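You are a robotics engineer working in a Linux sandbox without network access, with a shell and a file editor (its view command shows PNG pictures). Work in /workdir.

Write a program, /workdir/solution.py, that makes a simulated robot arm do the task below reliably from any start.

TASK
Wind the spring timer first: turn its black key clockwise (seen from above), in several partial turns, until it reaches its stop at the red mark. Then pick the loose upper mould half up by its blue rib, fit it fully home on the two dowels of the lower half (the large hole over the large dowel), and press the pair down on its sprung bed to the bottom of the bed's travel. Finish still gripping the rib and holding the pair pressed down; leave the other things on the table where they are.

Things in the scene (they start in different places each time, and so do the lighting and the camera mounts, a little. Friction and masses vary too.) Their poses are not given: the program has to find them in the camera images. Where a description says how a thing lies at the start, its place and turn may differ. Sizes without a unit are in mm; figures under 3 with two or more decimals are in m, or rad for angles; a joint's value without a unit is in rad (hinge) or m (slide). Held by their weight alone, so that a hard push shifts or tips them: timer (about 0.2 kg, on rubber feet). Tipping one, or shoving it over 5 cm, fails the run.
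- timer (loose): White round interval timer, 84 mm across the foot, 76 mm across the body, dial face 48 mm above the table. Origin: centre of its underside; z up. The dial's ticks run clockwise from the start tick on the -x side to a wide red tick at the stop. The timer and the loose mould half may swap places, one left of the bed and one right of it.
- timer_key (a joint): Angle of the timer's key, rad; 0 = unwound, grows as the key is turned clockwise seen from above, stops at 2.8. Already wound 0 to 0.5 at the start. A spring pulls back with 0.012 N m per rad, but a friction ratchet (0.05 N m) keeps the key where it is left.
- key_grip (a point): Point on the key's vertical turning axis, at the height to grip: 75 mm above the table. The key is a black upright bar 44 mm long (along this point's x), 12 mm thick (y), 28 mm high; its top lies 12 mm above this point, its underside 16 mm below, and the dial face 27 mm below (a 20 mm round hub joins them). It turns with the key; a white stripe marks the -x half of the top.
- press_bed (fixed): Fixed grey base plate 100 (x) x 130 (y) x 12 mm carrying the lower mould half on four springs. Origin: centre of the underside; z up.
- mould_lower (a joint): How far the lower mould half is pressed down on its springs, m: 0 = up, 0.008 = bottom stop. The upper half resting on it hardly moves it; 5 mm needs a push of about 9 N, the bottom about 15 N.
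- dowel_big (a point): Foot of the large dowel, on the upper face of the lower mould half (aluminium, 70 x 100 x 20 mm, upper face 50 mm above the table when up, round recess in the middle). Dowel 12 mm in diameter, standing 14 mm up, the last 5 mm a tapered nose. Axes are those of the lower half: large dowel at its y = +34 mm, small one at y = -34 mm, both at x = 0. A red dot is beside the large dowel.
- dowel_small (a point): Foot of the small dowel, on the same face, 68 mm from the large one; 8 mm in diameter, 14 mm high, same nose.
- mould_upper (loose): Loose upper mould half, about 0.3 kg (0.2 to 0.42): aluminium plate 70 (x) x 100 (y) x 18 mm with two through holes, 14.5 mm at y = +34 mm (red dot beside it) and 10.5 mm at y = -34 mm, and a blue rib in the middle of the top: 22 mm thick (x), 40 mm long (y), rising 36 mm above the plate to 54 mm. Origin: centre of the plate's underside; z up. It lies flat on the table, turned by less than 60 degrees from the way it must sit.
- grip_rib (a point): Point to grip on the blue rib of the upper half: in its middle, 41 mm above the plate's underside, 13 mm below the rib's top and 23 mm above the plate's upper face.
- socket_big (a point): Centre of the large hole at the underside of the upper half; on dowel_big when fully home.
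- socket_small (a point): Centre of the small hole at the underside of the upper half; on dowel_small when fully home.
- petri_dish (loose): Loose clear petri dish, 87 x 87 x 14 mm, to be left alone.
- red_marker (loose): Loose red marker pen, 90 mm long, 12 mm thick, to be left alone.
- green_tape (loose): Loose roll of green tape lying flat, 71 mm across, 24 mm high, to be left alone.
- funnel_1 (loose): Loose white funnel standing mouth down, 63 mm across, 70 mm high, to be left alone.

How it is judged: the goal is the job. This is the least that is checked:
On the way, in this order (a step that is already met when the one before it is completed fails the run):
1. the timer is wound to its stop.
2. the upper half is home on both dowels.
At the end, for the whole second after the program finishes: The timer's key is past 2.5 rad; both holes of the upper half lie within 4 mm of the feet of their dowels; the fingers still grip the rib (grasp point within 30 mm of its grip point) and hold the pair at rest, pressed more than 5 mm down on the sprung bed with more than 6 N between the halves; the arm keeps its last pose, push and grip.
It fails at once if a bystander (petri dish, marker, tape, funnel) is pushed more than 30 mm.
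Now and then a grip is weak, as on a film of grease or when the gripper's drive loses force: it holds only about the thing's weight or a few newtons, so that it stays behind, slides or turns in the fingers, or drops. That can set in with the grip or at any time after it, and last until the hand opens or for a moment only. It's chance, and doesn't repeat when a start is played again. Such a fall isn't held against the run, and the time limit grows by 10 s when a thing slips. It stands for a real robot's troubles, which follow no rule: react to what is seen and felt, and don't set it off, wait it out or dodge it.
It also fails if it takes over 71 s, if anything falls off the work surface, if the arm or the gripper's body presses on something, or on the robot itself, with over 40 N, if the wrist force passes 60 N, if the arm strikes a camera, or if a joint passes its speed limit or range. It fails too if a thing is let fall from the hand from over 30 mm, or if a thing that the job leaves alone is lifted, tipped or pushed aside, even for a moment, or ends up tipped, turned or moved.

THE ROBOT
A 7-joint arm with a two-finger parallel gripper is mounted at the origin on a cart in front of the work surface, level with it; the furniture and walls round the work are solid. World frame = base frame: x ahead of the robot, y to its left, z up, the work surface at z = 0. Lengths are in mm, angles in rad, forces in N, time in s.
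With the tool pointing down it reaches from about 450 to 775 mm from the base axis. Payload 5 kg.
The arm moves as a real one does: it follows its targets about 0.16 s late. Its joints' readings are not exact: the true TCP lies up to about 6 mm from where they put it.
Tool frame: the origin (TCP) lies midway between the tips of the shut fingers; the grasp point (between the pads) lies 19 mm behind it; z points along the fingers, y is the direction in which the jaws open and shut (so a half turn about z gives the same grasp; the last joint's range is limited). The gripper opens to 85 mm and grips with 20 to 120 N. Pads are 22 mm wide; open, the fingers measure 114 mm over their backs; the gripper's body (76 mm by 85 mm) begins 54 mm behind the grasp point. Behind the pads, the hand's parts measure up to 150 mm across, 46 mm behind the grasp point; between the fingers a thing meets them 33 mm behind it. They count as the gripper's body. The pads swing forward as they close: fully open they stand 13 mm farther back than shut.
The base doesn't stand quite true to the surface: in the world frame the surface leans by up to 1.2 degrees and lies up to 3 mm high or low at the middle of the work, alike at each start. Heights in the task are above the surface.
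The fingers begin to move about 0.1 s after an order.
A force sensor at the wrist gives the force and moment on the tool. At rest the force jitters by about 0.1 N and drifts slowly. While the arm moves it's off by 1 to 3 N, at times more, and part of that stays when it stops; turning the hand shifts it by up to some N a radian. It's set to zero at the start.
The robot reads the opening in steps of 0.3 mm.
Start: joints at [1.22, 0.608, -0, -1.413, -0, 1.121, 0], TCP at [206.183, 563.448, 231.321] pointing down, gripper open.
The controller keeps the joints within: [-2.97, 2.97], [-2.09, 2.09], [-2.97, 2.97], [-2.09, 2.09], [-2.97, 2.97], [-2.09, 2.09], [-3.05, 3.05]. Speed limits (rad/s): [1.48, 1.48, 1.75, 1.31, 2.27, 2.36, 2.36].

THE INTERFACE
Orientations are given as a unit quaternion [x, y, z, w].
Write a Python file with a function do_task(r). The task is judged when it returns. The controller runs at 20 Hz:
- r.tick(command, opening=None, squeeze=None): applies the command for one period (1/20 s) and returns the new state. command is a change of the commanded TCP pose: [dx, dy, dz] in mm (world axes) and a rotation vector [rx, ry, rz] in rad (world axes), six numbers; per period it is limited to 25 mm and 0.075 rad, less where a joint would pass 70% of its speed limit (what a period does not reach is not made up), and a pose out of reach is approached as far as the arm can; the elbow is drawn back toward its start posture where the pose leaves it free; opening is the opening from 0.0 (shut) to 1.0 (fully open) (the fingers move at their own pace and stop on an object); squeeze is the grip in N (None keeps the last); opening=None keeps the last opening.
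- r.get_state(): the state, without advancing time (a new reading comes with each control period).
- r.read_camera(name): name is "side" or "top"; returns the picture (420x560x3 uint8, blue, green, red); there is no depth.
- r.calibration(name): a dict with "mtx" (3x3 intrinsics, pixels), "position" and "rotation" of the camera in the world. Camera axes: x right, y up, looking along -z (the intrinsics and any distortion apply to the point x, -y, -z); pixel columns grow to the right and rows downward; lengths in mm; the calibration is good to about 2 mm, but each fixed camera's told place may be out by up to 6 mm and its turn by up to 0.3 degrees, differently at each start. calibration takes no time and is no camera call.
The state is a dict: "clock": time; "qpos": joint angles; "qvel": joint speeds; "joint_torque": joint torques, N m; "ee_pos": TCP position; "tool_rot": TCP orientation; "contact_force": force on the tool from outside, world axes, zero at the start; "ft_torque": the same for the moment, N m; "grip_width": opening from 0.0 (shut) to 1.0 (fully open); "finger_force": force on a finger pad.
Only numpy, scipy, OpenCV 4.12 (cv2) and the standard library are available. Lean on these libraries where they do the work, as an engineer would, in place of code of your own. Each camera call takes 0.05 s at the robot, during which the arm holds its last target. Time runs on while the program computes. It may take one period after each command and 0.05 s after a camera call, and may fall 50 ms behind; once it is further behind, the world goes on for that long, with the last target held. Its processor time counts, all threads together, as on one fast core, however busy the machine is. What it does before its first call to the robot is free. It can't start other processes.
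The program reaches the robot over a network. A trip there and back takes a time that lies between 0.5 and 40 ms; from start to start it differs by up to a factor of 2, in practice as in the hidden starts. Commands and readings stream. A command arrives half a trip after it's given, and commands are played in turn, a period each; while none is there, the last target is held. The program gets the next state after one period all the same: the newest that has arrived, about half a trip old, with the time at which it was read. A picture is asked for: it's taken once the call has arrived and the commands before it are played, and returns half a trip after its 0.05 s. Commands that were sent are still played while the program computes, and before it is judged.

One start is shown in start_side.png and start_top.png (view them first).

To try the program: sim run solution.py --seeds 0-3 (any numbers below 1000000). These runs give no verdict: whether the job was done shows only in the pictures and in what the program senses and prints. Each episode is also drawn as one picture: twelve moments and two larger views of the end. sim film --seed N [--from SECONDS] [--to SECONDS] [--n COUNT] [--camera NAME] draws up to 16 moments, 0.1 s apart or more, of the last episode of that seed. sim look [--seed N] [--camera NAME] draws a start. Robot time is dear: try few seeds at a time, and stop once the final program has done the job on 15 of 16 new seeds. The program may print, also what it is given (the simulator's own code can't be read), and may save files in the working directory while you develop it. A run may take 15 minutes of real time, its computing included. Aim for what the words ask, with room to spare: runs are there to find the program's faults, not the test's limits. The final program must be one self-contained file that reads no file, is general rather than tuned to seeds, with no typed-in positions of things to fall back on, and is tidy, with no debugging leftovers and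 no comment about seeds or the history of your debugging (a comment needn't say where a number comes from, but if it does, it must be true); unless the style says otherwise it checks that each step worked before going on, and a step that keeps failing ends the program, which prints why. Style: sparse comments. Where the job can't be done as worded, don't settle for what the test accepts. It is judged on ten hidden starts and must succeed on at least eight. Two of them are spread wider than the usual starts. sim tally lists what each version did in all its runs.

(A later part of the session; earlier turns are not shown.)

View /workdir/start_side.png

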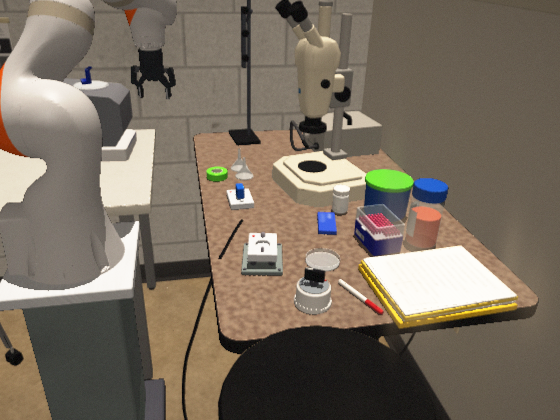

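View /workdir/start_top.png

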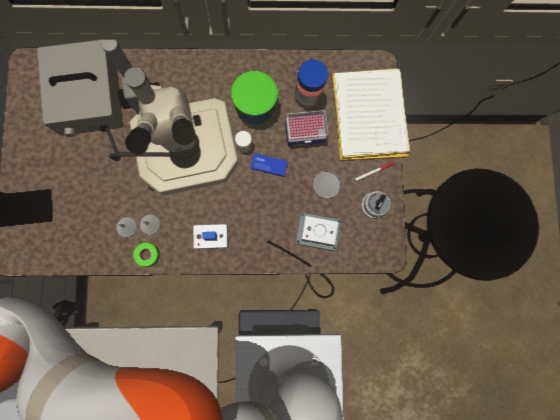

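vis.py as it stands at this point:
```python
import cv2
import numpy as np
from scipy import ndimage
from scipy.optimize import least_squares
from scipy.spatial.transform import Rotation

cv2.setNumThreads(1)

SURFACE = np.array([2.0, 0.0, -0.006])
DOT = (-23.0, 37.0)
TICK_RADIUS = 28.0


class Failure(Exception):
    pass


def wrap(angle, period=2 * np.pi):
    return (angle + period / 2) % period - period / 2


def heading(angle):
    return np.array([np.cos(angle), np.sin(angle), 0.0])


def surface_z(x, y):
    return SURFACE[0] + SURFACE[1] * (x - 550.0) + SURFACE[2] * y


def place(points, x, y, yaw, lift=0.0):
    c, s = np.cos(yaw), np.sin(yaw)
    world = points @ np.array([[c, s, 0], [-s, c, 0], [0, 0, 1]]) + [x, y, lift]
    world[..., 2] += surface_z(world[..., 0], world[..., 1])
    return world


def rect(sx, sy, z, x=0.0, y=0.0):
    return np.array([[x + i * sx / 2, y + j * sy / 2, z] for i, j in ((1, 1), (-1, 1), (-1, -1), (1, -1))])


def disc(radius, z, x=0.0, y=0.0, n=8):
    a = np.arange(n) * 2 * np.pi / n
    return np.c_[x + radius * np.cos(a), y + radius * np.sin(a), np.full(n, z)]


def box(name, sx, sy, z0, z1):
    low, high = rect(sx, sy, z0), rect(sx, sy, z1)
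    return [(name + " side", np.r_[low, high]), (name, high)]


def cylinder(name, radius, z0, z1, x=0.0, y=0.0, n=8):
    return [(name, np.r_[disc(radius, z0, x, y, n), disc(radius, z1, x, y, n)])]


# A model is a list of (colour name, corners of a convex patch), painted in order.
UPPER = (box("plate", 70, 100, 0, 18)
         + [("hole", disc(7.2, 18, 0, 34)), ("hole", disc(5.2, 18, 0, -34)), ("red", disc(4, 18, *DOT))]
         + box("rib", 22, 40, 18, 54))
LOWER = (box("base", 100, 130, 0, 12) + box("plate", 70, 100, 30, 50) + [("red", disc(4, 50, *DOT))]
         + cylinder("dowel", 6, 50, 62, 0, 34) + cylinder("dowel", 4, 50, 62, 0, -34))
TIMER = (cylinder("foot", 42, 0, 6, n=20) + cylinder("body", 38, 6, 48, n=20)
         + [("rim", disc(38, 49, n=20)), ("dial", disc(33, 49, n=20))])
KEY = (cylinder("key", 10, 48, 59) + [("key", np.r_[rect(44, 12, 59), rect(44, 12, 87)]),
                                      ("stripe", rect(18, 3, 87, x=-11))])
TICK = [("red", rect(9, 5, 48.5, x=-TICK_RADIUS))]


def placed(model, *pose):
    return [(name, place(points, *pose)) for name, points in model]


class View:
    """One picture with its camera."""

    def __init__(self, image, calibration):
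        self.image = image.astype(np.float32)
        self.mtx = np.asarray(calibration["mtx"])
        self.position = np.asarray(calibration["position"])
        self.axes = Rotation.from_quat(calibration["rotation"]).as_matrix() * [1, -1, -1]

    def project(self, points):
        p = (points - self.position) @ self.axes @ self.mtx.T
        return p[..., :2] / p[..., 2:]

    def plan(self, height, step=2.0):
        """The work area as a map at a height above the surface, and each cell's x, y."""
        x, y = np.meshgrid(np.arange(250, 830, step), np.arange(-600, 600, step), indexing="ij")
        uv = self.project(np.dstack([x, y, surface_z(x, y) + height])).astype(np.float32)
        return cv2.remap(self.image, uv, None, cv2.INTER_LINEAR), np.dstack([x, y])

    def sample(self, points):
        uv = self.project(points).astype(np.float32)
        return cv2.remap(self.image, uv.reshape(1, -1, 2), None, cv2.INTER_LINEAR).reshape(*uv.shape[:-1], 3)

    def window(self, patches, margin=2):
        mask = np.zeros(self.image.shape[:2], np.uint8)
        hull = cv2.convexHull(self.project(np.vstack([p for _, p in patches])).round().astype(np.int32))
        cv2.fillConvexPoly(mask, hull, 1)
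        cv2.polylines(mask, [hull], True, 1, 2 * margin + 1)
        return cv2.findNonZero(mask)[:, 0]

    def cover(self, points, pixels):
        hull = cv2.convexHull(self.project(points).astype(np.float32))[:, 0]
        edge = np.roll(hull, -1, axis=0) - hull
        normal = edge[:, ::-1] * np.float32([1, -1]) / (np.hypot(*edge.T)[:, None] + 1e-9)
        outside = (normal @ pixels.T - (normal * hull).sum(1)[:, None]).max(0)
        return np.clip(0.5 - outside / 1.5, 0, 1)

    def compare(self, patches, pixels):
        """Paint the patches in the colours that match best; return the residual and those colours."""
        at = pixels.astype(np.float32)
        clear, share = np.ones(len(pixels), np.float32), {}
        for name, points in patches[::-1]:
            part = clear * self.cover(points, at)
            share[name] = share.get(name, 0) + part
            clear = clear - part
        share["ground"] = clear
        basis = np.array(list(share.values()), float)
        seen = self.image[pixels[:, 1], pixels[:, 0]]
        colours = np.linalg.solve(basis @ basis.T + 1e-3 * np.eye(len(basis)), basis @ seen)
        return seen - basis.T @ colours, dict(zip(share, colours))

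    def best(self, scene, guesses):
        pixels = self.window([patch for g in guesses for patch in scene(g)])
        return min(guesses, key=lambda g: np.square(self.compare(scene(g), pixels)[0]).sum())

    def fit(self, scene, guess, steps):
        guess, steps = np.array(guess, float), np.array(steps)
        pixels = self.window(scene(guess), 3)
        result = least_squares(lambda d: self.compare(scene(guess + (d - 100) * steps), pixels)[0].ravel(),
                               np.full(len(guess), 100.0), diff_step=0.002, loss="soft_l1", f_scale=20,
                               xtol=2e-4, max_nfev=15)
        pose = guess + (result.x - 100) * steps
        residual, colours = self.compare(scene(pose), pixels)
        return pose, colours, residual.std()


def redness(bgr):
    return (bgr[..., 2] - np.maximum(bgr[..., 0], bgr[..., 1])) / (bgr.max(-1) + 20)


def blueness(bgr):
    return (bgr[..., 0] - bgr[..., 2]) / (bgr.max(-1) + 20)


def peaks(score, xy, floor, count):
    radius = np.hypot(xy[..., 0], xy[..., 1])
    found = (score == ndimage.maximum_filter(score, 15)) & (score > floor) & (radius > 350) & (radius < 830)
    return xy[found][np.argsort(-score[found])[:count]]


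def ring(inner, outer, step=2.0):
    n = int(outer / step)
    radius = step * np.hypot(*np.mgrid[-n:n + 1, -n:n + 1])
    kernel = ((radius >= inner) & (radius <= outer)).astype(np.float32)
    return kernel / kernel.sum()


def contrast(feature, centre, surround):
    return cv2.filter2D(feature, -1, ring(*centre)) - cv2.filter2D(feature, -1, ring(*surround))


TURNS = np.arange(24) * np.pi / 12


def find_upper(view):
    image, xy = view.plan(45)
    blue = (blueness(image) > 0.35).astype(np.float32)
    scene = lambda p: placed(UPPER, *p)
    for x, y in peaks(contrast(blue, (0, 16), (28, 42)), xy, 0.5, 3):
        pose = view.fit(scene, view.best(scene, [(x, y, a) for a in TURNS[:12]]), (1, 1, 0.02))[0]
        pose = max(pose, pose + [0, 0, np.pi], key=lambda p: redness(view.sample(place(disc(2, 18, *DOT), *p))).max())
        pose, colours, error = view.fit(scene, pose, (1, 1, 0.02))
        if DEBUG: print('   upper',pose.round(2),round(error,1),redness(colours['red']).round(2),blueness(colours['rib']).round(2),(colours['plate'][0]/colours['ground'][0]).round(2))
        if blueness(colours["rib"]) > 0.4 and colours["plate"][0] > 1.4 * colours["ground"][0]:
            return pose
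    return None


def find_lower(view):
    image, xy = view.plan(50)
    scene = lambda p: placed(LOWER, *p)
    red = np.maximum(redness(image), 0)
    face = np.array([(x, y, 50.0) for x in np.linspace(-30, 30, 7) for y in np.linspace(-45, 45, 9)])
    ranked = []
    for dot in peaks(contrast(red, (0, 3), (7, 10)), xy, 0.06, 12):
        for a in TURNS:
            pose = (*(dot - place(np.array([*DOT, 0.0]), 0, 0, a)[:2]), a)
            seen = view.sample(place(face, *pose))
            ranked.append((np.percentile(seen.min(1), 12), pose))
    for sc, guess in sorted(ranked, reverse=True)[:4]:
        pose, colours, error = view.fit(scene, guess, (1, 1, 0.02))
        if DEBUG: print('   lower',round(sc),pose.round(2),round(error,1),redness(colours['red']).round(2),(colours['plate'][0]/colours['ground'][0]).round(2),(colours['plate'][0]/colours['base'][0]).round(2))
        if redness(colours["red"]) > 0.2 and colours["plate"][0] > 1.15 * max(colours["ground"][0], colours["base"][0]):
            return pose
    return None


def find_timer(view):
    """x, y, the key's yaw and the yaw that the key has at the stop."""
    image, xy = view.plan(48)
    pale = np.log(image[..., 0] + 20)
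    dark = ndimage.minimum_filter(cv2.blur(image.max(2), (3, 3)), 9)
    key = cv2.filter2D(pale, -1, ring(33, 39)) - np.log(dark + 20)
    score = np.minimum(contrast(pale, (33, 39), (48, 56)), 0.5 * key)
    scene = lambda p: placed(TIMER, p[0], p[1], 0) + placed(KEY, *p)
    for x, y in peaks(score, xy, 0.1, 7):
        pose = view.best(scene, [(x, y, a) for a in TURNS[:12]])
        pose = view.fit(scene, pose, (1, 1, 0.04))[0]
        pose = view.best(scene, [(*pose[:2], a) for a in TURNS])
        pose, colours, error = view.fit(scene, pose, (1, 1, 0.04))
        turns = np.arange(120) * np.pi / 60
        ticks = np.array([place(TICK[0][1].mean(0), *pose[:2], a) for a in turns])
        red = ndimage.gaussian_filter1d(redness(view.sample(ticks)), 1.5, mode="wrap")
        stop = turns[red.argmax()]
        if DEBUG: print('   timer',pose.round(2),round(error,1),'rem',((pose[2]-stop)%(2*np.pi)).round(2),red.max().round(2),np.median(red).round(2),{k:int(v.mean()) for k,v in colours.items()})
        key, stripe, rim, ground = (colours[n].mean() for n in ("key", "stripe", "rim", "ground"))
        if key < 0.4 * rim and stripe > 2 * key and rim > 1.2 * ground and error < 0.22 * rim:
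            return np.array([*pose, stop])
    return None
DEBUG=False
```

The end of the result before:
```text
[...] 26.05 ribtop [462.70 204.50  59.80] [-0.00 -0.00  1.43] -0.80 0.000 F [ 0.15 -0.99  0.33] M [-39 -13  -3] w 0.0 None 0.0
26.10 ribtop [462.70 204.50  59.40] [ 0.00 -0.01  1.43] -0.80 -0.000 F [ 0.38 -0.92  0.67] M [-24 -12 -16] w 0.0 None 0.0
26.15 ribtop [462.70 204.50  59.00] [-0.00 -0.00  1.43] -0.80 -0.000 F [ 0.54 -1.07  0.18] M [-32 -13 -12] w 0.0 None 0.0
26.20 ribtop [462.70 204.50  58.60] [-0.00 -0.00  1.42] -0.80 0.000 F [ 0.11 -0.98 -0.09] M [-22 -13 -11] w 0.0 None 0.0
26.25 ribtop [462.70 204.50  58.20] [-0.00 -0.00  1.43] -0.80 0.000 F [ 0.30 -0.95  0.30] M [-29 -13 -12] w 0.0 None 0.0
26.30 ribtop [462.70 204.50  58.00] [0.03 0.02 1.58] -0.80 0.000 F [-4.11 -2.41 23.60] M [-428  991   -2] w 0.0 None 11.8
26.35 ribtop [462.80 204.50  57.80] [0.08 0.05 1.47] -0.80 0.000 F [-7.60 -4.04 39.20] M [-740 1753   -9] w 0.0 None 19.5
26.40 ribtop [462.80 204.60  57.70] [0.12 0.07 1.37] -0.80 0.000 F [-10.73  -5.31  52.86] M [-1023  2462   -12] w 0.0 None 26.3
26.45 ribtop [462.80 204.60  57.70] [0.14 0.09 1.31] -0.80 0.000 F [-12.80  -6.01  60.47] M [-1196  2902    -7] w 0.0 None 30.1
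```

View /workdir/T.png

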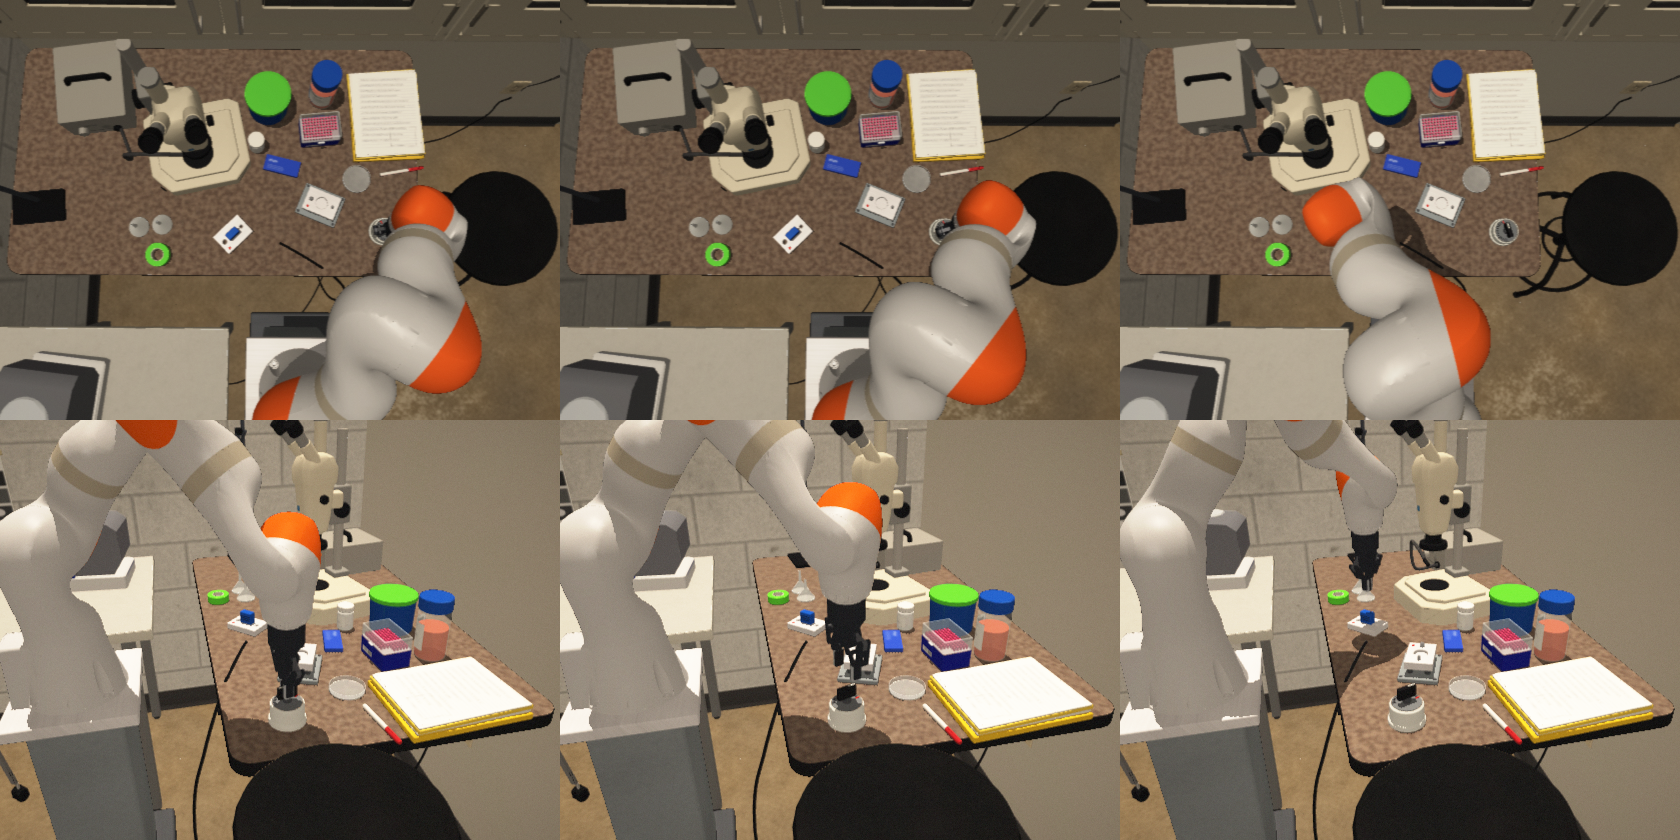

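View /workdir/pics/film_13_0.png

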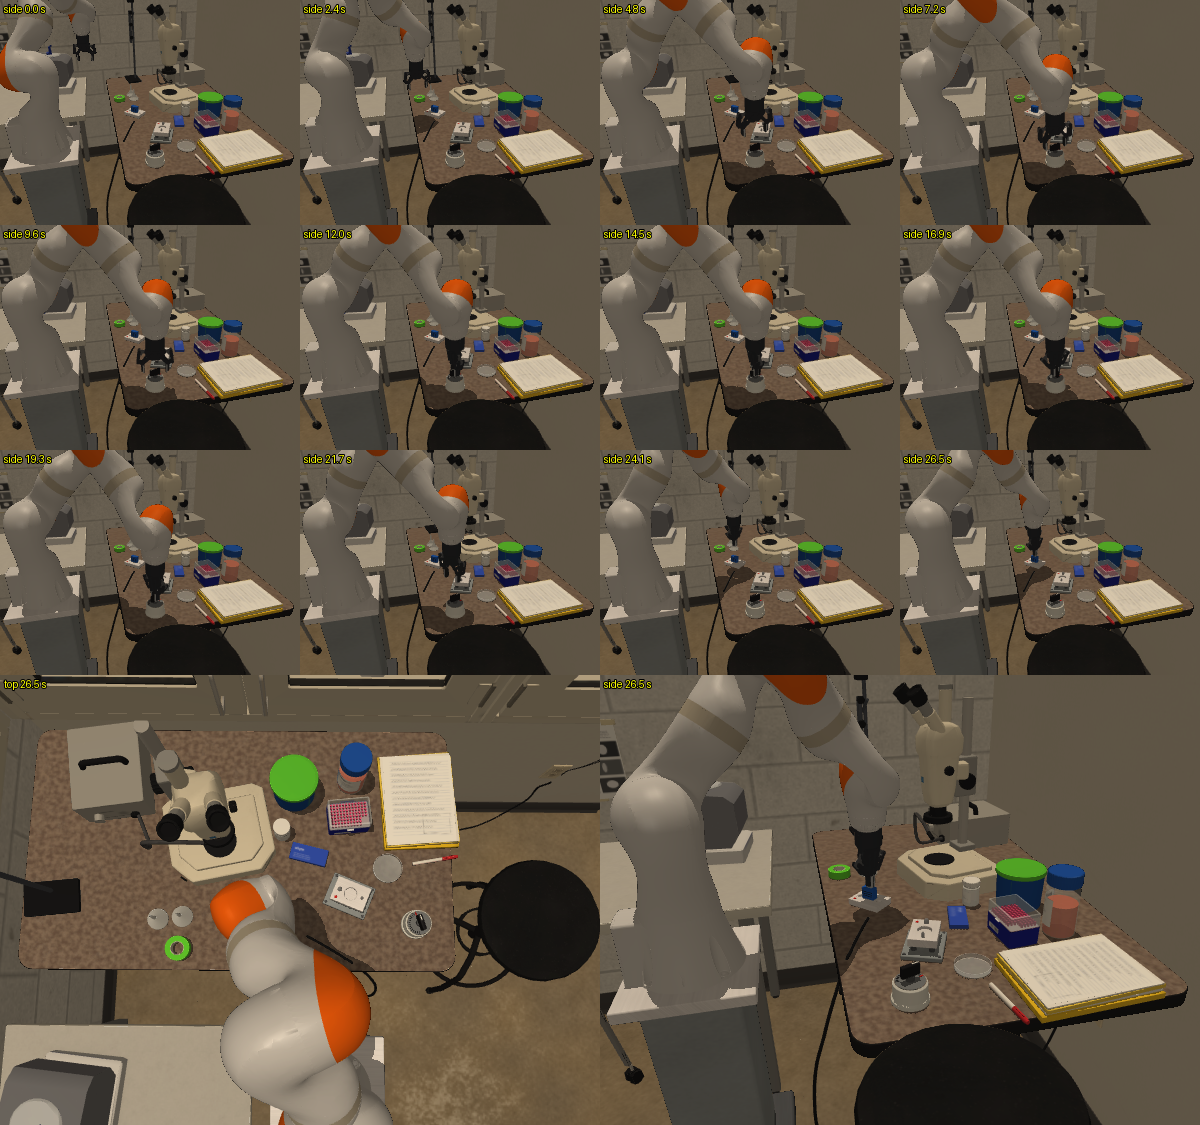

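```bash
cd /workdir; python3 - <<'E'
import pickle,cv2,numpy as np,vis
from vis import *
vis.DEBUG=True
P=pickle.load(open('log.pkl','rb'))[1];d=pickle.load(open('d/s0.pkl','rb'))
for im in (d['top'][0],P[3][2]): print(find_timer(View(im,d['top_cal'])))
cv2.imwrite('T.png',np.hstack([cv2.resize(i[210:255,360:405],None,fx=12,fy=12,interpolation=2) for i in (d['top'][0],P[3][2])]+[cv2.resize(i[255:315,255:315],None,fx=9,fy=9,interpolation=2) for i in (P[1][3],)]))
E
```

View /workdir/T.png

```text
   timer [ 4.7232e+02 -2.5178e+02  1.7000e-01] 13.5 rem 2.79 0.43 0.01 {'stripe': 185, 'key': 37, 'dial': 106, 'rim': 159, 'body': 139, 'foot': 175, 'ground': 93}
[ 4.72318748e+02 -2.51781578e+02  1.74268222e-01  3.66519143e+00]
   timer [ 471.72 -255.59    3.41] 12.6 rem 6.24 0.36 0.01 {'stripe': 184, 'key': 33, 'dial': 99, 'rim': 153, 'body': 132, 'foot': 167, 'ground': 87}
[ 471.72155316 -255.58684001    3.41058285    3.45575192]
```

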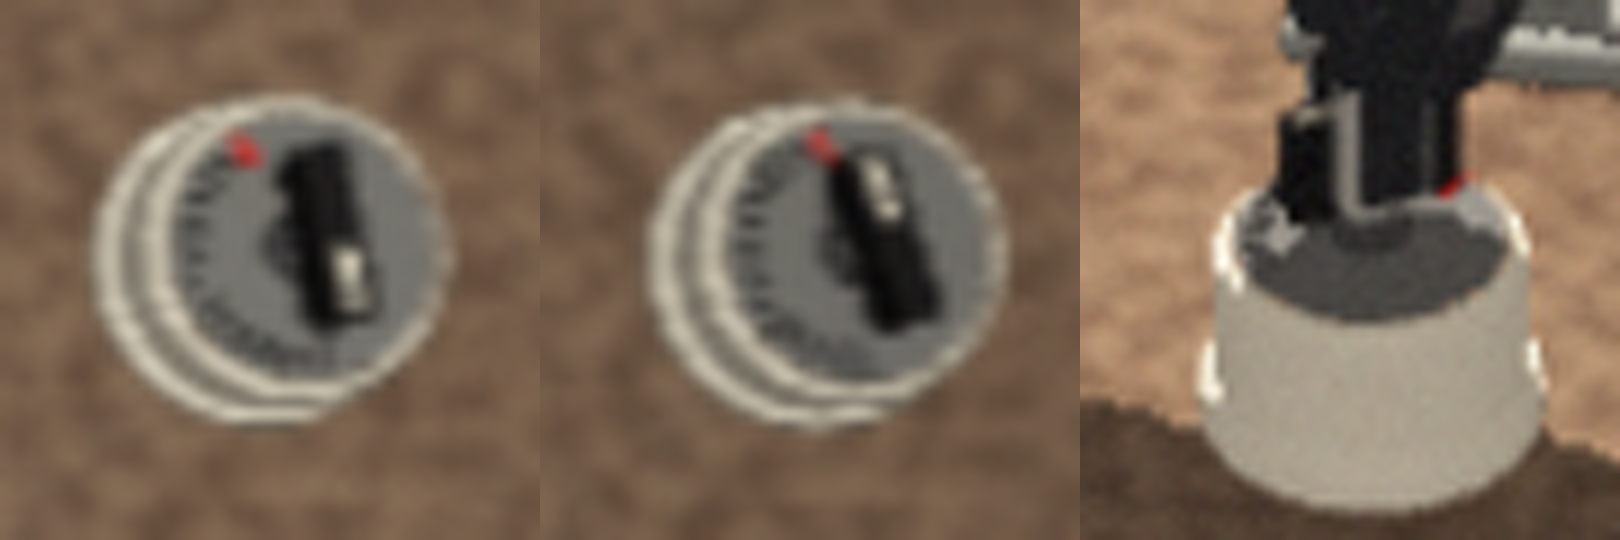

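```bash
cd /workdir; cat > solution.py <<'E'
"""Wind the timer, then fit the upper mould half on its dowels and hold it pressed down.

The top camera finds the things, light finger touches take out the camera's and the arm's errors,
and the wrist force guides the winding, the fitting and the pressing. Units: mm, rad, N, s.
"""
import cv2
import numpy as np
from scipy import ndimage
from scipy.optimize import least_squares
from scipy.spatial.transform import Rotation

cv2.setNumThreads(1)

PERIOD = 0.05
FULL_OPENING = 85.0
WRIST_RANGE = 2.9
UP = np.array([0.0, 0.0, 1.0])

# The work surface in the base frame: height at x = 550, y = 0, and slopes along x and y.
SURFACE = (3.0, 0.003, -0.0066)
LEVEL = Rotation.from_rotvec([SURFACE[2], -SURFACE[1], 0.0])

# Heights of the TCP above the surface.
TRAVEL_HEIGHT = 115.0
KEY_HEIGHT = 69.0
RIB_HEIGHT = 27.0

# Heights of the upper half's underside above the surface.
CARRY_LIFT = 73.0
HOME_LIFT = 50.0
BED_TRAVEL = 8.0

KEY_SIZE = (44.0, 12.0)
RIB_SIZE = (40.0, 22.0)
KEY_RANGE = 2.8
KEY_LOAD = 14.0
PRESS_LOAD = 23.0
DOT = (-23.0, 37.0)
TICK = np.array([-28.0, 0.0, 48.5])
TURNS = np.arange(24) * np.pi / 12


class Failure(Exception):
    """Ends the program."""


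class Setback(Exception):
    """A step went wrong and may be tried again."""


def wrap(angle, period=2 * np.pi):
    return (angle + period / 2) % period - period / 2


def heading(angle):
    return np.array([np.cos(angle), np.sin(angle), 0.0])


def azimuth(point):
    return np.arctan2(point[1], point[0])


def surface_z(x, y):
    return SURFACE[0] + SURFACE[1] * (x - 550.0) + SURFACE[2] * y


def above(point, height):
    return np.array([point[0], point[1], surface_z(point[0], point[1]) + height])


# ---------------------------------------------------------------- models

def place(points, x, y, yaw, lift=0.0):
    c, s = np.cos(yaw), np.sin(yaw)
    world = points @ np.array([[c, s, 0], [-s, c, 0], [0, 0, 1]]) + [x, y, lift]
    world[..., 2] += surface_z(world[..., 0], world[..., 1])
    return world


def placed(model, *pose):
    return [(name, place(points, *pose)) for name, points in model]


def rect(sx, sy, z, x=0.0):
    return np.array([[x + i * sx / 2, j * sy / 2, z] for i, j in ((1, 1), (-1, 1), (-1, -1), (1, -1))])


def disc(radius, z, x=0.0, y=0.0, n=8):
    a = np.arange(n) * 2 * np.pi / n
    return np.c_[x + radius * np.cos(a), y + radius * np.sin(a), np.full(n, z)]


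def box(name, sx, sy, z0, z1):
    return [(name + " side", np.r_[rect(sx, sy, z0), rect(sx, sy, z1)]), (name, rect(sx, sy, z1))]


def cylinder(name, radius, z0, z1, y=0.0, n=8):
    return [(name, np.r_[disc(radius, z0, 0, y, n), disc(radius, z1, 0, y, n)])]


# A model is a list of (colour name, corners of a convex patch), painted in order.
UPPER = (box("plate", 70, 100, 0, 18)
         + [("hole", disc(7.2, 18, 0, 34)), ("hole", disc(5.2, 18, 0, -34)), ("red", disc(4, 18, *DOT))]
         + box("rib", 22, 40, 18, 54))
LOWER = (box("base", 100, 130, 0, 12) + box("plate", 70, 100, 30, 50) + [("red", disc(4, 50, *DOT))]
         + cylinder("dowel", 6, 50, 62, 34) + cylinder("dowel", 4, 50, 62, -34))
TIMER = (cylinder("foot", 42, 0, 6, n=20) + cylinder("body", 38, 6, 48, n=20)
         + [("rim", disc(38, 49, n=20)), ("dial", disc(33, 49, n=20))] + cylinder("key", 10, 48, 59)
         + [("key", np.r_[rect(44, 12, 59), rect(44, 12, 87)]), ("stripe", rect(18, 3, 87, -11))])


# ---------------------------------------------------------------- vision

class View:
    """One picture with its camera."""

    def __init__(self, r, name):
        calibration = r.calibration(name)
        self.image = r.read_camera(name).astype(np.float32)
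        self.mtx = np.asarray(calibration["mtx"])
        self.position = np.asarray(calibration["position"])
        self.axes = Rotation.from_quat(calibration["rotation"]).as_matrix() * [1, -1, -1]

    def project(self, points):
        p = (points - self.position) @ self.axes @ self.mtx.T
        return p[..., :2] / p[..., 2:]

    def sample(self, points):
        uv = self.project(points).astype(np.float32)
        colours = cv2.remap(self.image, uv.reshape(len(uv), -1, 2), None, cv2.INTER_LINEAR)
        return colours.reshape(*uv.shape[:-1], 3)

    def plan(self, height):
        """The work area as a map with 2 mm cells at a height above the surface, and each cell's x, y."""
        x, y = np.mgrid[250.0:830:2, -600.0:600:2]
        return self.sample(np.dstack([x, y, surface_z(x, y) + height])), np.dstack([x, y])

    def window(self, patches, margin):
        mask = np.zeros(self.image.shape[:2], np.uint8)
        hull = cv2.convexHull(self.project(np.vstack([p for _, p in patches])).round().astype(np.int32))
        cv2.fillConvexPoly(mask, hull, 1)
        cv2.polylines(mask, [hull], True, 1, 2 * margin + 1)
        return cv2.findNonZero(mask)[:, 0]

    def cover(self, points, pixels):
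        hull = cv2.convexHull(self.project(points).astype(np.float32))[:, 0]
        edge = np.roll(hull, -1, axis=0) - hull
        normal = edge[:, ::-1] * np.float32([1, -1]) / (np.hypot(*edge.T)[:, None] + 1e-9)
        outside = (normal @ pixels.T - (normal * hull).sum(1)[:, None]).max(0)
        return np.clip(0.5 - outside / 1.5, 0, 1)

    def compare(self, patches, pixels):
        """Paint the patches in the colours that match best; return the residual and those colours."""
        at = pixels.astype(np.float32)
        clear, share = np.ones(len(pixels), np.float32), {}
        for name, points in patches[::-1]:
            part = clear * self.cover(points, at)
            share[name] = share.get(name, 0) + part
            clear = clear - part
        share["ground"] = clear
        basis = np.array(list(share.values()), float)
        seen = self.image[pixels[:, 1], pixels[:, 0]]
        colours = np.linalg.solve(basis @ basis.T + 1e-3 * np.eye(len(basis)), basis @ seen)
        return seen - basis.T @ colours, dict(zip(share, colours))

    def best(self, scene, guesses):
        pixels = self.window([patch for guess in guesses for patch in scene(guess)], 2)
        return min(guesses, key=lambda guess: np.square(self.compare(scene(guess), pixels)[0]).sum())

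    def fit(self, scene, guess, steps=(1, 1, 0.02)):
        """Refine a pose; return it with the fitted colours and the remaining error."""
        guess, steps = np.array(guess, float), np.array(steps)
        pixels = self.window(scene(guess), 3)

        def residual(d):
            return self.compare(scene(guess + (d - 100) * steps), pixels)[0].ravel()

        # diff_step is relative: centring the unknowns on 100 makes it a fifth of each step.
        result = least_squares(residual, np.full(len(guess), 100.0), diff_step=0.002, loss="soft_l1",
                               f_scale=20, xtol=2e-4, max_nfev=15)
        pose = guess + (result.x - 100) * steps
        rest, colours = self.compare(scene(pose), pixels)
        return pose, colours, rest.std()


def redness(bgr):
    return (bgr[..., 2] - np.maximum(bgr[..., 0], bgr[..., 1])) / (bgr.max(-1) + 20)


def blueness(bgr):
    return (bgr[..., 0] - bgr[..., 2]) / (bgr.max(-1) + 20)


def ring_mean(feature, inner, outer):
    n = outer // 2
    radius = 2 * np.hypot(*np.mgrid[-n:n + 1, -n:n + 1])
    kernel = ((radius >= inner) & (radius <= outer)).astype(np.float32)
    return cv2.filter2D(feature, -1, kernel / kernel.sum())


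def peaks(score, xy, floor, count):
    radius = np.hypot(xy[..., 0], xy[..., 1])
    found = (score == ndimage.maximum_filter(score, 15)) & (score > floor) & (radius > 350) & (radius < 830)
    return xy[found][np.argsort(-score[found])[:count]]


def upper_scene(pose):
    return placed(UPPER, *pose)


def lower_scene(pose):
    return placed(LOWER, *pose)


def timer_scene(pose):
    return placed(TIMER, *pose)


def find_upper(view):
    """x, y and yaw of the upper half lying on the table."""
    image, xy = view.plan(45)
    blue = (blueness(image) > 0.35).astype(np.float32)
    for x, y in peaks(ring_mean(blue, 0, 16) - ring_mean(blue, 28, 42), xy, 0.5, 3):
        pose = view.fit(upper_scene, view.best(upper_scene, [(x, y, a) for a in TURNS[:12]]))[0]
        pose = max(pose, pose + [0, 0, np.pi], key=lambda p: redness(view.sample(place(disc(2, 18, *DOT), *p))).max())
        pose, colours, _ = view.fit(upper_scene, pose)
        if blueness(colours["rib"]) > 0.4 and colours["plate"][0] > 1.4 * colours["ground"][0]:
            return pose
    return None


def find_lower(view):
    """x, y and yaw of the lower half: a pale face with a red dot in one corner."""
    image, xy = view.plan(50)
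    red = np.maximum(redness(image), 0)
    face = np.array([(x, y, 50.0) for x in np.linspace(-30, 30, 7) for y in np.linspace(-45, 45, 9)])
    guesses = [(*(dot - place(np.array([*DOT, 0.0]), 0, 0, a)[:2]), a)
               for dot in peaks(ring_mean(red, 0, 3) - ring_mean(red, 7, 10), xy, 0.06, 12) for a in TURNS]
    guesses.sort(key=lambda g: -np.percentile(view.sample(place(face, *g)).min(1), 12))
    for guess in guesses[:4]:
        pose, colours, _ = view.fit(lower_scene, view.fit(lower_scene, guess)[0])
        if redness(colours["red"]) > 0.2 and colours["plate"][0] > 1.15 * max(colours["ground"][0], colours["base"][0]):
            return pose
    return None


def find_timer(view):
    """x, y and yaw of the key, and the turn left to the red tick (None if the key hides it)."""
    image, xy = view.plan(48)
    pale = np.log(image[..., 0] + 20)
    dark = np.log(ndimage.minimum_filter(cv2.blur(image.max(2), (3, 3)), 9) + 20)
    rim = ring_mean(pale, 33, 39)
    for x, y in peaks(np.minimum(rim - ring_mean(pale, 48, 56), (rim - dark) / 2), xy, 0.1, 7):
        pose = view.fit(timer_scene, view.best(timer_scene, [(x, y, a) for a in TURNS[:12]]))[0]
        pose, colours, error = view.fit(timer_scene, view.best(timer_scene, [(*pose[:2], a) for a in TURNS]))
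        key, stripe, body, ground = (colours[name].mean() for name in ("key", "stripe", "rim", "ground"))
        if key < 0.4 * body and stripe > 2 * key and body > 1.2 * ground and error < 0.22 * body:
            turns = np.arange(-0.8, 2 * np.pi - 0.8, np.pi / 120)
            dial = view.sample(np.array([place(TICK, *pose[:2], pose[2] - a) for a in turns]))
            red = ndimage.gaussian_filter1d(redness(dial), 3, mode="wrap")
            return pose, turns[red.argmax()] if red.max() - np.median(red) > 0.1 else None
    return None


# ---------------------------------------------------------------- arm

class Arm:
    """Keeps the commanded pose: a position, and a yaw with the tool square to the surface."""

    def __init__(self, r):
        self.r = r
        self.state = r.get_state()
        self.adopt_reading()

    def adopt_reading(self):
        self.pos = np.array(self.state["ee_pos"], float)
        self.rot = Rotation.from_quat(self.state["tool_rot"])
        q = self.state["qpos"]
        self.yaw = q[0] - q[6] + wrap(azimuth(self.rot.apply([1, 0, 0])) - q[0] + q[6])

    @property
    def force(self):
        return np.array(self.state["contact_force"])

    @property
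    def width(self):
        return self.state["grip_width"] * FULL_OPENING

    @property
    def height(self):
        x, y, z = self.state["ee_pos"]
        return z - surface_z(x, y)

    def step(self, shift=(0, 0, 0), turn=0.0, width=None, squeeze=None):
        self.pos, self.yaw = self.pos + shift, self.yaw + turn
        rot = LEVEL * Rotation.from_euler("xz", [np.pi, self.yaw])
        command = [*shift, *(rot * self.rot.inv()).as_rotvec()]
        self.rot = rot
        self.state = self.r.tick(command, None if width is None else width / FULL_OPENING, squeeze)

    def rest(self, ticks=3):
        """Hold still; return the mean force and the mean moment about z."""
        readings = []
        for _ in range(ticks):
            self.step()
            readings.append([*self.force, self.state["ft_torque"][2]])
        mean = np.mean(readings, axis=0)
        return mean[:3], mean[3]

    def move(self, target=None, yaw=None, speed=200.0, width=None, watch=None, settle=True):
        """Move on an arc about the base, so that long moves stay within reach."""
        target = self.pos if target is None else target
        yaw = self.yaw if yaw is None else yaw
        start = np.array([np.hypot(*self.pos[:2]), azimuth(self.pos), self.pos[2], self.yaw])
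        span = np.array([np.hypot(*target[:2]), azimuth(target), target[2], yaw]) - start
        duration = max(np.hypot(span[0], span[2]) / speed, abs(span[1]) * start[0] / (1.7 * speed),
                       abs(span[3]) / 1.3, abs(span[3] - span[1]) / 1.3)
        count = int(duration / PERIOD) + 5
        pace = np.minimum(np.minimum(np.arange(count) + 1, count - np.arange(count)), 5)
        for share in np.cumsum(pace) / pace.sum():
            radius, bearing, z, turn = start + share * span
            self.step(radius * heading(bearing) + z * UP - self.pos, turn - self.yaw, width)
            if watch:
                watch()
        if settle:
            self.settle(target, yaw)

    def settle(self, target, yaw):
        for _ in range(3):
            for _ in range(14):
                self.step()
                missed = np.linalg.norm(self.state["ee_pos"] - target)
                twisted = (Rotation.from_quat(self.state["tool_rot"]) * self.rot.inv()).magnitude()
                if missed < 0.3 and twisted < 0.01:
                    return
            if missed < 1.5 and twisted < 0.02:
                return
            if np.linalg.norm(self.force) > 12:
                raise Failure("the arm is blocked")
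            # A limit swallowed part of the motion: start again from where the arm is.
            self.adopt_reading()
            self.move(target, yaw, speed=80.0, settle=False)
        raise Failure("the arm cannot reach its target")

    def travel(self, point, yaw, width=FULL_OPENING, settle=True):
        """Rise clear of the things, then go over a point."""
        if self.height < TRAVEL_HEIGHT - 10:
            self.move(above(self.pos, TRAVEL_HEIGHT), settle=False)
        self.move(above(point, TRAVEL_HEIGHT), yaw, width=width, settle=settle)

    def open(self, width):
        for _ in range(20):
            self.step(width=width, squeeze=20)
            if abs(self.width - width) < 1.5:
                return

    def grip(self, thickness, squeeze):
        for _ in range(20):
            self.step(width=0, squeeze=squeeze)
            if self.state["finger_force"] > squeeze / 2:
                break
        self.rest(2)
        return self.holds(thickness)

    def holds(self, thickness):
        return abs(self.width - thickness) < 3 and self.state["finger_force"] > 10

    def feel(self, size, margin, rate):
        """Close until a finger touches; return where the thing's middle was, and is, from the TCP."""
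        self.open(size + 2 * margin)
        zero, _ = self.rest()
        jaw = heading(self.yaw + np.pi / 2)
        for width in np.arange(size + 2 * margin, size - 4 - 4 * rate, -rate):
            self.step(width=width)
            push = (self.force - zero) @ jaw
            if self.state["finger_force"] > 0.2 or abs(push) > 0.6:
                break
        else:
            raise Setback("the fingers found nothing to touch")
        first = least = self.width
        for _ in range(4):
            self.step(width=min(size + 2 * margin + 8, FULL_OPENING))
            least = min(least, self.width)
        side = -np.sign(push) * jaw / 2
        return side * max(first + rate / 2 - size, 0), side * max(least - size, 0)

    def centre_on(self, point, height, yaw, size, margin):
        """Straddle an upright bar that lies along yaw, centred by touch; return where it was found."""
        across = min(yaw - np.pi / 2, yaw + np.pi / 2, key=lambda a: abs(a - azimuth(point)))
        rate = 1.0 + margin / 16
        self.travel(point, across, settle=False)
        self.move(above(point, height), speed=120.0, watch=self.guard)
        was, now = self.feel(size[0], margin, rate)
        self.move(self.pos + now, yaw)
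        pushed = now - was
        was, now = self.feel(size[1], margin, rate)
        found = self.pos + was - pushed
        self.move(self.pos + now)
        return found[:2]

    def guard(self):
        if self.force[2] > 12:
            self.step(self.state["ee_pos"] + 3 * UP - self.pos)
            raise Setback("the fingers landed on something")


def give_way(force):
    """The sideways step that relieves a sideways force."""
    side = force * [1, 1, 0]
    size = np.linalg.norm(side)
    return side / (size + 1e-9) * np.clip(0.025 * (size - 1.0), 0, 0.25)


# ---------------------------------------------------------------- the job

class Job:
    def __init__(self, r):
        self.r = r
        self.arm = Arm(r)
        self.touches = {}

    def survey(self):
        for _ in range(3):
            top = View(self.r, "top")
            found = {"timer": find_timer(top), "upper half": find_upper(top), "lower half": find_lower(top)}
            missing = [name for name, pose in found.items() if pose is None]
            if not missing:
                break
        else:
            raise Failure("cannot see the " + " or the ".join(missing))
        (self.key, self.to_wind), self.upper, self.lower = found.values()
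        side = View(self.r, "side")
        guesses = [self.lower + [i, j, 0] for i in (-10, 0, 10) for j in (-20, -10, 0, 10, 20)]
        self.lower_from_side = side.fit(lower_scene, side.fit(lower_scene, side.best(lower_scene, guesses))[0])[0]

    def corrected(self, point):
        """The arm's coordinates of a point seen from above, from the places touched so far."""
        seen, felt = (np.array([complex(*pair[i]) for pair in self.touches.values()]) for i in (0, 1))
        at, error = complex(*point[:2]), felt - seen
        if len(seen):
            spread = seen - seen.mean()
            slope = np.vdot(spread, error) / (np.vdot(spread, spread) + 100.0 ** 2)
            at += error.mean() + slope * (at - seen.mean())
        return np.array([at.real, at.imag])

    def look(self, finder, near):
        """Swing the arm out of the top camera's way and search the picture."""
        arm = self.arm
        side = -1 if near[1] > -60 else 1
        for bearing in (0.7 * side, -0.7 * side):
            arm.travel(470 * heading(bearing), bearing + np.clip(arm.yaw - azimuth(arm.pos), -2, 2))
            found = finder(View(self.r, "top"))
            if found is not None:
                return found
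        return None

    def wind_timer(self):
        arm = self.arm
        # Draw the arm in and down first: tall equipment stands at the back of the table.
        arm.move(above(470 * heading(0.8), TRAVEL_HEIGHT + 25), settle=False)
        for _ in range(3):
            try:
                self.wind()
            except Setback as why:
                print("winding:", why)
            arm.open(FULL_OPENING)
            yaw = self.rib_yaws()[0]
            arm.travel(self.corrected(self.upper), azimuth(self.upper) + wrap(yaw + np.pi / 2 - azimuth(self.upper), np.pi))
            found = find_timer(View(self.r, "top")) or self.look(find_timer, self.key)
            if found is None:
                raise Failure("cannot see the timer any more")
            self.key, self.to_wind = found
            print("DBG timer", found)
            if self.to_wind is not None and self.to_wind < 0.15:
                return
        raise Failure("the timer's key does not reach the red mark")

    def wind(self):
        arm = self.arm
        left = KEY_RANGE - 0.25 if self.to_wind is None else self.to_wind
        bearing = azimuth(self.key)
        yaw = bearing + 1.3 + wrap(self.key[2] - bearing - 1.3, np.pi)
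        margin = 8.0 if self.touches else 16.0
        found = arm.centre_on(self.corrected(self.key), KEY_HEIGHT, yaw, KEY_SIZE, margin)
        self.touches.setdefault("timer", (self.key[:2], found))
        print("DBG timer offset", found - self.key[:2], "left", left)
        for _ in range(7):
            last = left < 1.2
            stroke = left + 0.4 if last else left / np.ceil(left / 1.2)
            if arm.yaw - stroke < bearing - WRIST_RANGE:
                arm.open(70)
                arm.move(yaw=arm.yaw + np.pi)
            start = arm.yaw
            try:
                stopped = self.stroke(stroke, left)
            except Setback as why:
                print("winding:", why)
                stopped = False
            left -= start - arm.yaw
            arm.open(32)
            if stopped or left < -0.35:
                return
            arm.move(above(arm.pos, KEY_HEIGHT))

    def stroke(self, angle, left):
        """One partial turn, bearing down so that the timer's feet hold; True if the stop is felt."""
        arm = self.arm
        zero, no_torque = arm.rest()
        if not arm.grip(KEY_SIZE[1], 45):
            raise Setback("no firm grip on the key")
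        top = arm.pos[2]

        def bear_down(turn):
            force = arm.force - zero
            arm.step(give_way(force) + UP * np.clip(0.003 * (force[2] - KEY_LOAD), -0.06, 0.1), turn)
            if top - arm.pos[2] > 1.8 or not arm.holds(KEY_SIZE[1]):
                raise Setback("the fingers slip on the key")

        for _ in range(80):
            bear_down(0.0)
            if arm.force[2] - zero[2] > 0.6 * KEY_LOAD:
                break
        turned, torques = 0.0, []
        while turned < angle:
            turn = min(0.012 * (len(torques) + 1), np.clip(0.2 * (left - turned - 0.1), 0.015, 0.05),
                       0.01 + 0.3 * (angle - turned))
            bear_down(-turn)
            turned += turn
            torques.append(arm.state["ft_torque"][2] - no_torque)
            running = np.median(torques[6:]) if len(torques) > 12 else 0.085
            if left - turned < 0.4 and min(torques[-2:]) > running + 0.04:
                print("DBG stop", left - turned, running, torques[-4:])
                arm.step(turn=2 * turn)
                return True
        for _ in range(4):
            bear_down(0.0)
        return False

    def rib_yaws(self):
        """The tool's yaws for picking and for fitting that strain the wrist least."""
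        turn = wrap(self.lower[2] - self.upper[2])
        first = wrap(self.upper[2] + np.pi / 2, np.pi)
        options = [(first + k * np.pi, first + k * np.pi + turn) for k in (-1, 0, 1)]
        return min(options, key=lambda o: max(abs(o[0] - azimuth(self.upper)), abs(o[1] - azimuth(self.lower))))

    def check_hold(self):
        if self.arm.width < RIB_SIZE[1] - 4:
            raise Setback("the rib has slipped out of the fingers")

    def close_mould(self):
        arm = self.arm
        pick_yaw, fit_yaw = self.rib_yaws()
        found = arm.centre_on(self.corrected(self.upper), RIB_HEIGHT, pick_yaw, RIB_SIZE, 8.0)
        print("DBG rib offset", found - self.upper[:2], self.upper, self.lower, self.lower_from_side)
        self.touches["upper half"] = (self.upper[:2], found)
        if not arm.grip(RIB_SIZE[1], 60):
            raise Setback("no firm grip on the rib")
        View(self.r, "side")
        print("DBG pick", arm.state["ee_pos"], arm.rest()[0])
        arm.move(above(arm.pos, RIB_HEIGHT + CARRY_LIFT), speed=120.0, watch=self.check_hold, settle=False)
        arm.move(yaw=fit_yaw, watch=self.check_hold, settle=False)
        target = above(self.corrected(self.lower), RIB_HEIGHT + CARRY_LIFT)
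        arm.move(target, watch=self.check_hold)
        View(self.r, "side")
        zero, _ = arm.rest()
        print("DBG hover", target, zero)
        while arm.force[2] - zero[2] < 5:
            arm.step(give_way(arm.force - zero) - 0.5 * UP)
            self.check_hold()
        force, _ = arm.rest(8)
        View(self.r, "side")
        print("DBG contact", arm.pos - target, arm.height - RIB_HEIGHT, force - zero)
        for _ in range(200):
            force = arm.force - zero
            rate = np.interp(force[2], [7, 11, 14, 17, PRESS_LOAD, 40], [0.3, 0.1, 0.06, 0.03, 0, -0.08])
            arm.step(give_way(force) - rate * UP)
            if force[2] > PRESS_LOAD - 2:
                break
        force, _ = arm.rest(10)
        View(self.r, "side")
        print("DBG bottom", arm.pos - target, arm.height - RIB_HEIGHT, force - zero)


def do_task(r):
    job = Job(r)
    try:
        job.survey()
        job.wind_timer()
        job.close_mould()
    except (Failure, Setback) as why:
        print("Stopped:", why)
    else:
        print("Done: the timer is wound and the mould is held pressed down.")
E
cat > tail.py <<'E'

import pickle, sys
_task = do_task
class Spy:
    def __init__(s, r): s.r=r; s.L=[]; s.P=[]; s.arm=None; s.st=r.get_state()
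    def get_state(s): return s.r.get_state()
    def calibration(s,n): return s.r.calibration(n)
    def read_camera(s,n):
        im=s.r.read_camera(n); s.P.append((n,s.st,im,s.r.calibration(n))); return im
    def tick(s,c,o=None,q=None):
        s.st=s.r.tick(c,o,q); f=sys._getframe(1); a=f.f_locals['self']
        s.L.append(dict(s.st,cmd=a.pos.copy(),yaw=a.yaw,tag=f.f_back.f_code.co_name,w=None if o is None else round(o*85,1))); return s.st
def do_task(r):
    np.set_printoptions(suppress=True,precision=2,linewidth=200)
    s=Spy(r); name='%d'%(abs(r.calibration('top')['position'].sum()*1000)%10000); print('log',name)
    global print_
    import builtins
    globals()['print']=lambda *a: builtins.print('%.1f'%s.st['clock'],*a)
    try: _task(s)
    finally:
        del globals()['print']
        pickle.dump((s.L,s.P),open('/workdir/logs/%s.pkl'%name,'wb'))
E
mkdir -p logs; cat > run.sh <<'E'
cat solution.py tail.py > dev.py; sim run dev.py --seeds $1
E
sh run.sh 0-2
```

```text
seed 0: ran (44.21 s, 0.35 s of it while the program computed)
  peaks (forces smoothed over 0.04 s; joint_speed as a share of its limit): {'wrist_N': 19.59, 'joint_speed': 0.5}
  printed:
    log 1193
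    9.9 DBG timer offset [ 0.29 -0.71] left 2.8128315516282676
    18.6 DBG stop -0.05782725639874453 0.08930243862030929 [np.float64(0.08823755345430973), np.float64(0.10353512184187945), np.float64(0.19669895501950488), np.float64(0.19624130349856228)]
    23.2 DBG timer (array([ 472.12, -252.66,    3.6 ]), np.float64(0.011578102177364324))
    29.7 DBG rib offset [0.84 0.26] [462.62 204.43   0.77] [554.24 -62.76   5.9 ] [547.63 -66.95   5.89]
    30.4 DBG pick [463.05 203.78  28.53] [ 0.44 -0.87  6.07]
    34.0 DBG hover [554.92 -63.16 103.43] [-0.18 -0.93 -3.1 ]
    36.0 DBG contact [ -0.17   0.1  -15.5 ] 57.447349112146526 [-4.81  3.32  6.35]
    42.8 DBG bottom [ -2.04   1.21 -31.6 ] 41.93405005586327 [-1.91 -0.01 22.72]
    42.8 Done: the timer is wound and the mould is held pressed down.
seed 1: ran (41.66 s, 0.31 s of it while the program computed)
  peaks (forces smoothed over 0.04 s; joint_speed as a share of its limit): {'wrist_N': 18.96, 'joint_speed': 0.47}
  printed:
    log 5824
    9.8 DBG timer offset [-8.32  2.85] left 2.393952531149628
    23.2 DBG timer (array([ 472.4 , -197.54,    3.15]), np.float64(0.11629785729702424))
    28.9 DBG rib offset [-17.32   9.22] [494.95 259.32   4.89] [524.2   37.79  -0.01] [530.76  22.55  -0.02]
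    29.6 DBG pick [479.96 266.99  28.25] [ 0.11 -0.36  5.56]
    33.3 DBG hover [511.58  44.48 102.59] [ 0.05  0.14 -2.66]
    34.9 DBG contact [ -0.   0. -12.] 61.11244896333416 [-1.5  -0.56  7.34]
    40.3 DBG bottom [ -0.62  -0.09 -18.23] 55.262078248982334 [-1.64 -0.16 21.75]
    40.3 Done: the timer is wound and the mould is held pressed down.
seed 2: ran (43.08 s, 0.42 s of it while the program computed)
  peaks (forces smoothed over 0.04 s; joint_speed as a share of its limit): {'wrist_N': 19.81, 'joint_speed': 0.5}
  printed:
    log 3888
    9.3 DBG timer offset [ 3.04 -0.88] left 2.420132469929542
    18.0 DBG stop -0.12486332412358825 0.07730284164430487 [np.float64(0.07843027352606238), np.float64(0.08272487996545164), np.float64(0.2070829848388055), np.float64(0.1838811942488545)]
    21.2 DBG timer (array([ 533.81, -199.34,    2.98]), np.float64(0.037758040957279304))
    27.5 DBG rib offset [-4.   -1.36] [519.89 180.72   3.25] [505.51   6.88   0.01] [503.04  11.66   0.01]
    28.2 DBG pick [517.91 179.29  28.88] [ 0.37 -0.38  5.01]
    33.0 DBG hover [504.78   5.43 102.83] [-0.16  0.06 -3.49]
    34.8 DBG contact [ -0.15   0.08 -14.5 ] 58.42294464964266 [-5.31  2.59  6.18]
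    41.7 DBG bottom [ -2.5   1.2 -31.5] 41.92324288485531 [-1.7   0.29 23.09]
    41.7 Done: the timer is wound and the mould is held pressed down.
seed 0 drawn, picture: /workdir/pics/film_16_0.png
seed 1 drawn, picture: /workdir/pics/film_16_1.png
seed 2 drawn, picture: /workdir/pics/film_16_2.png
3 run
```

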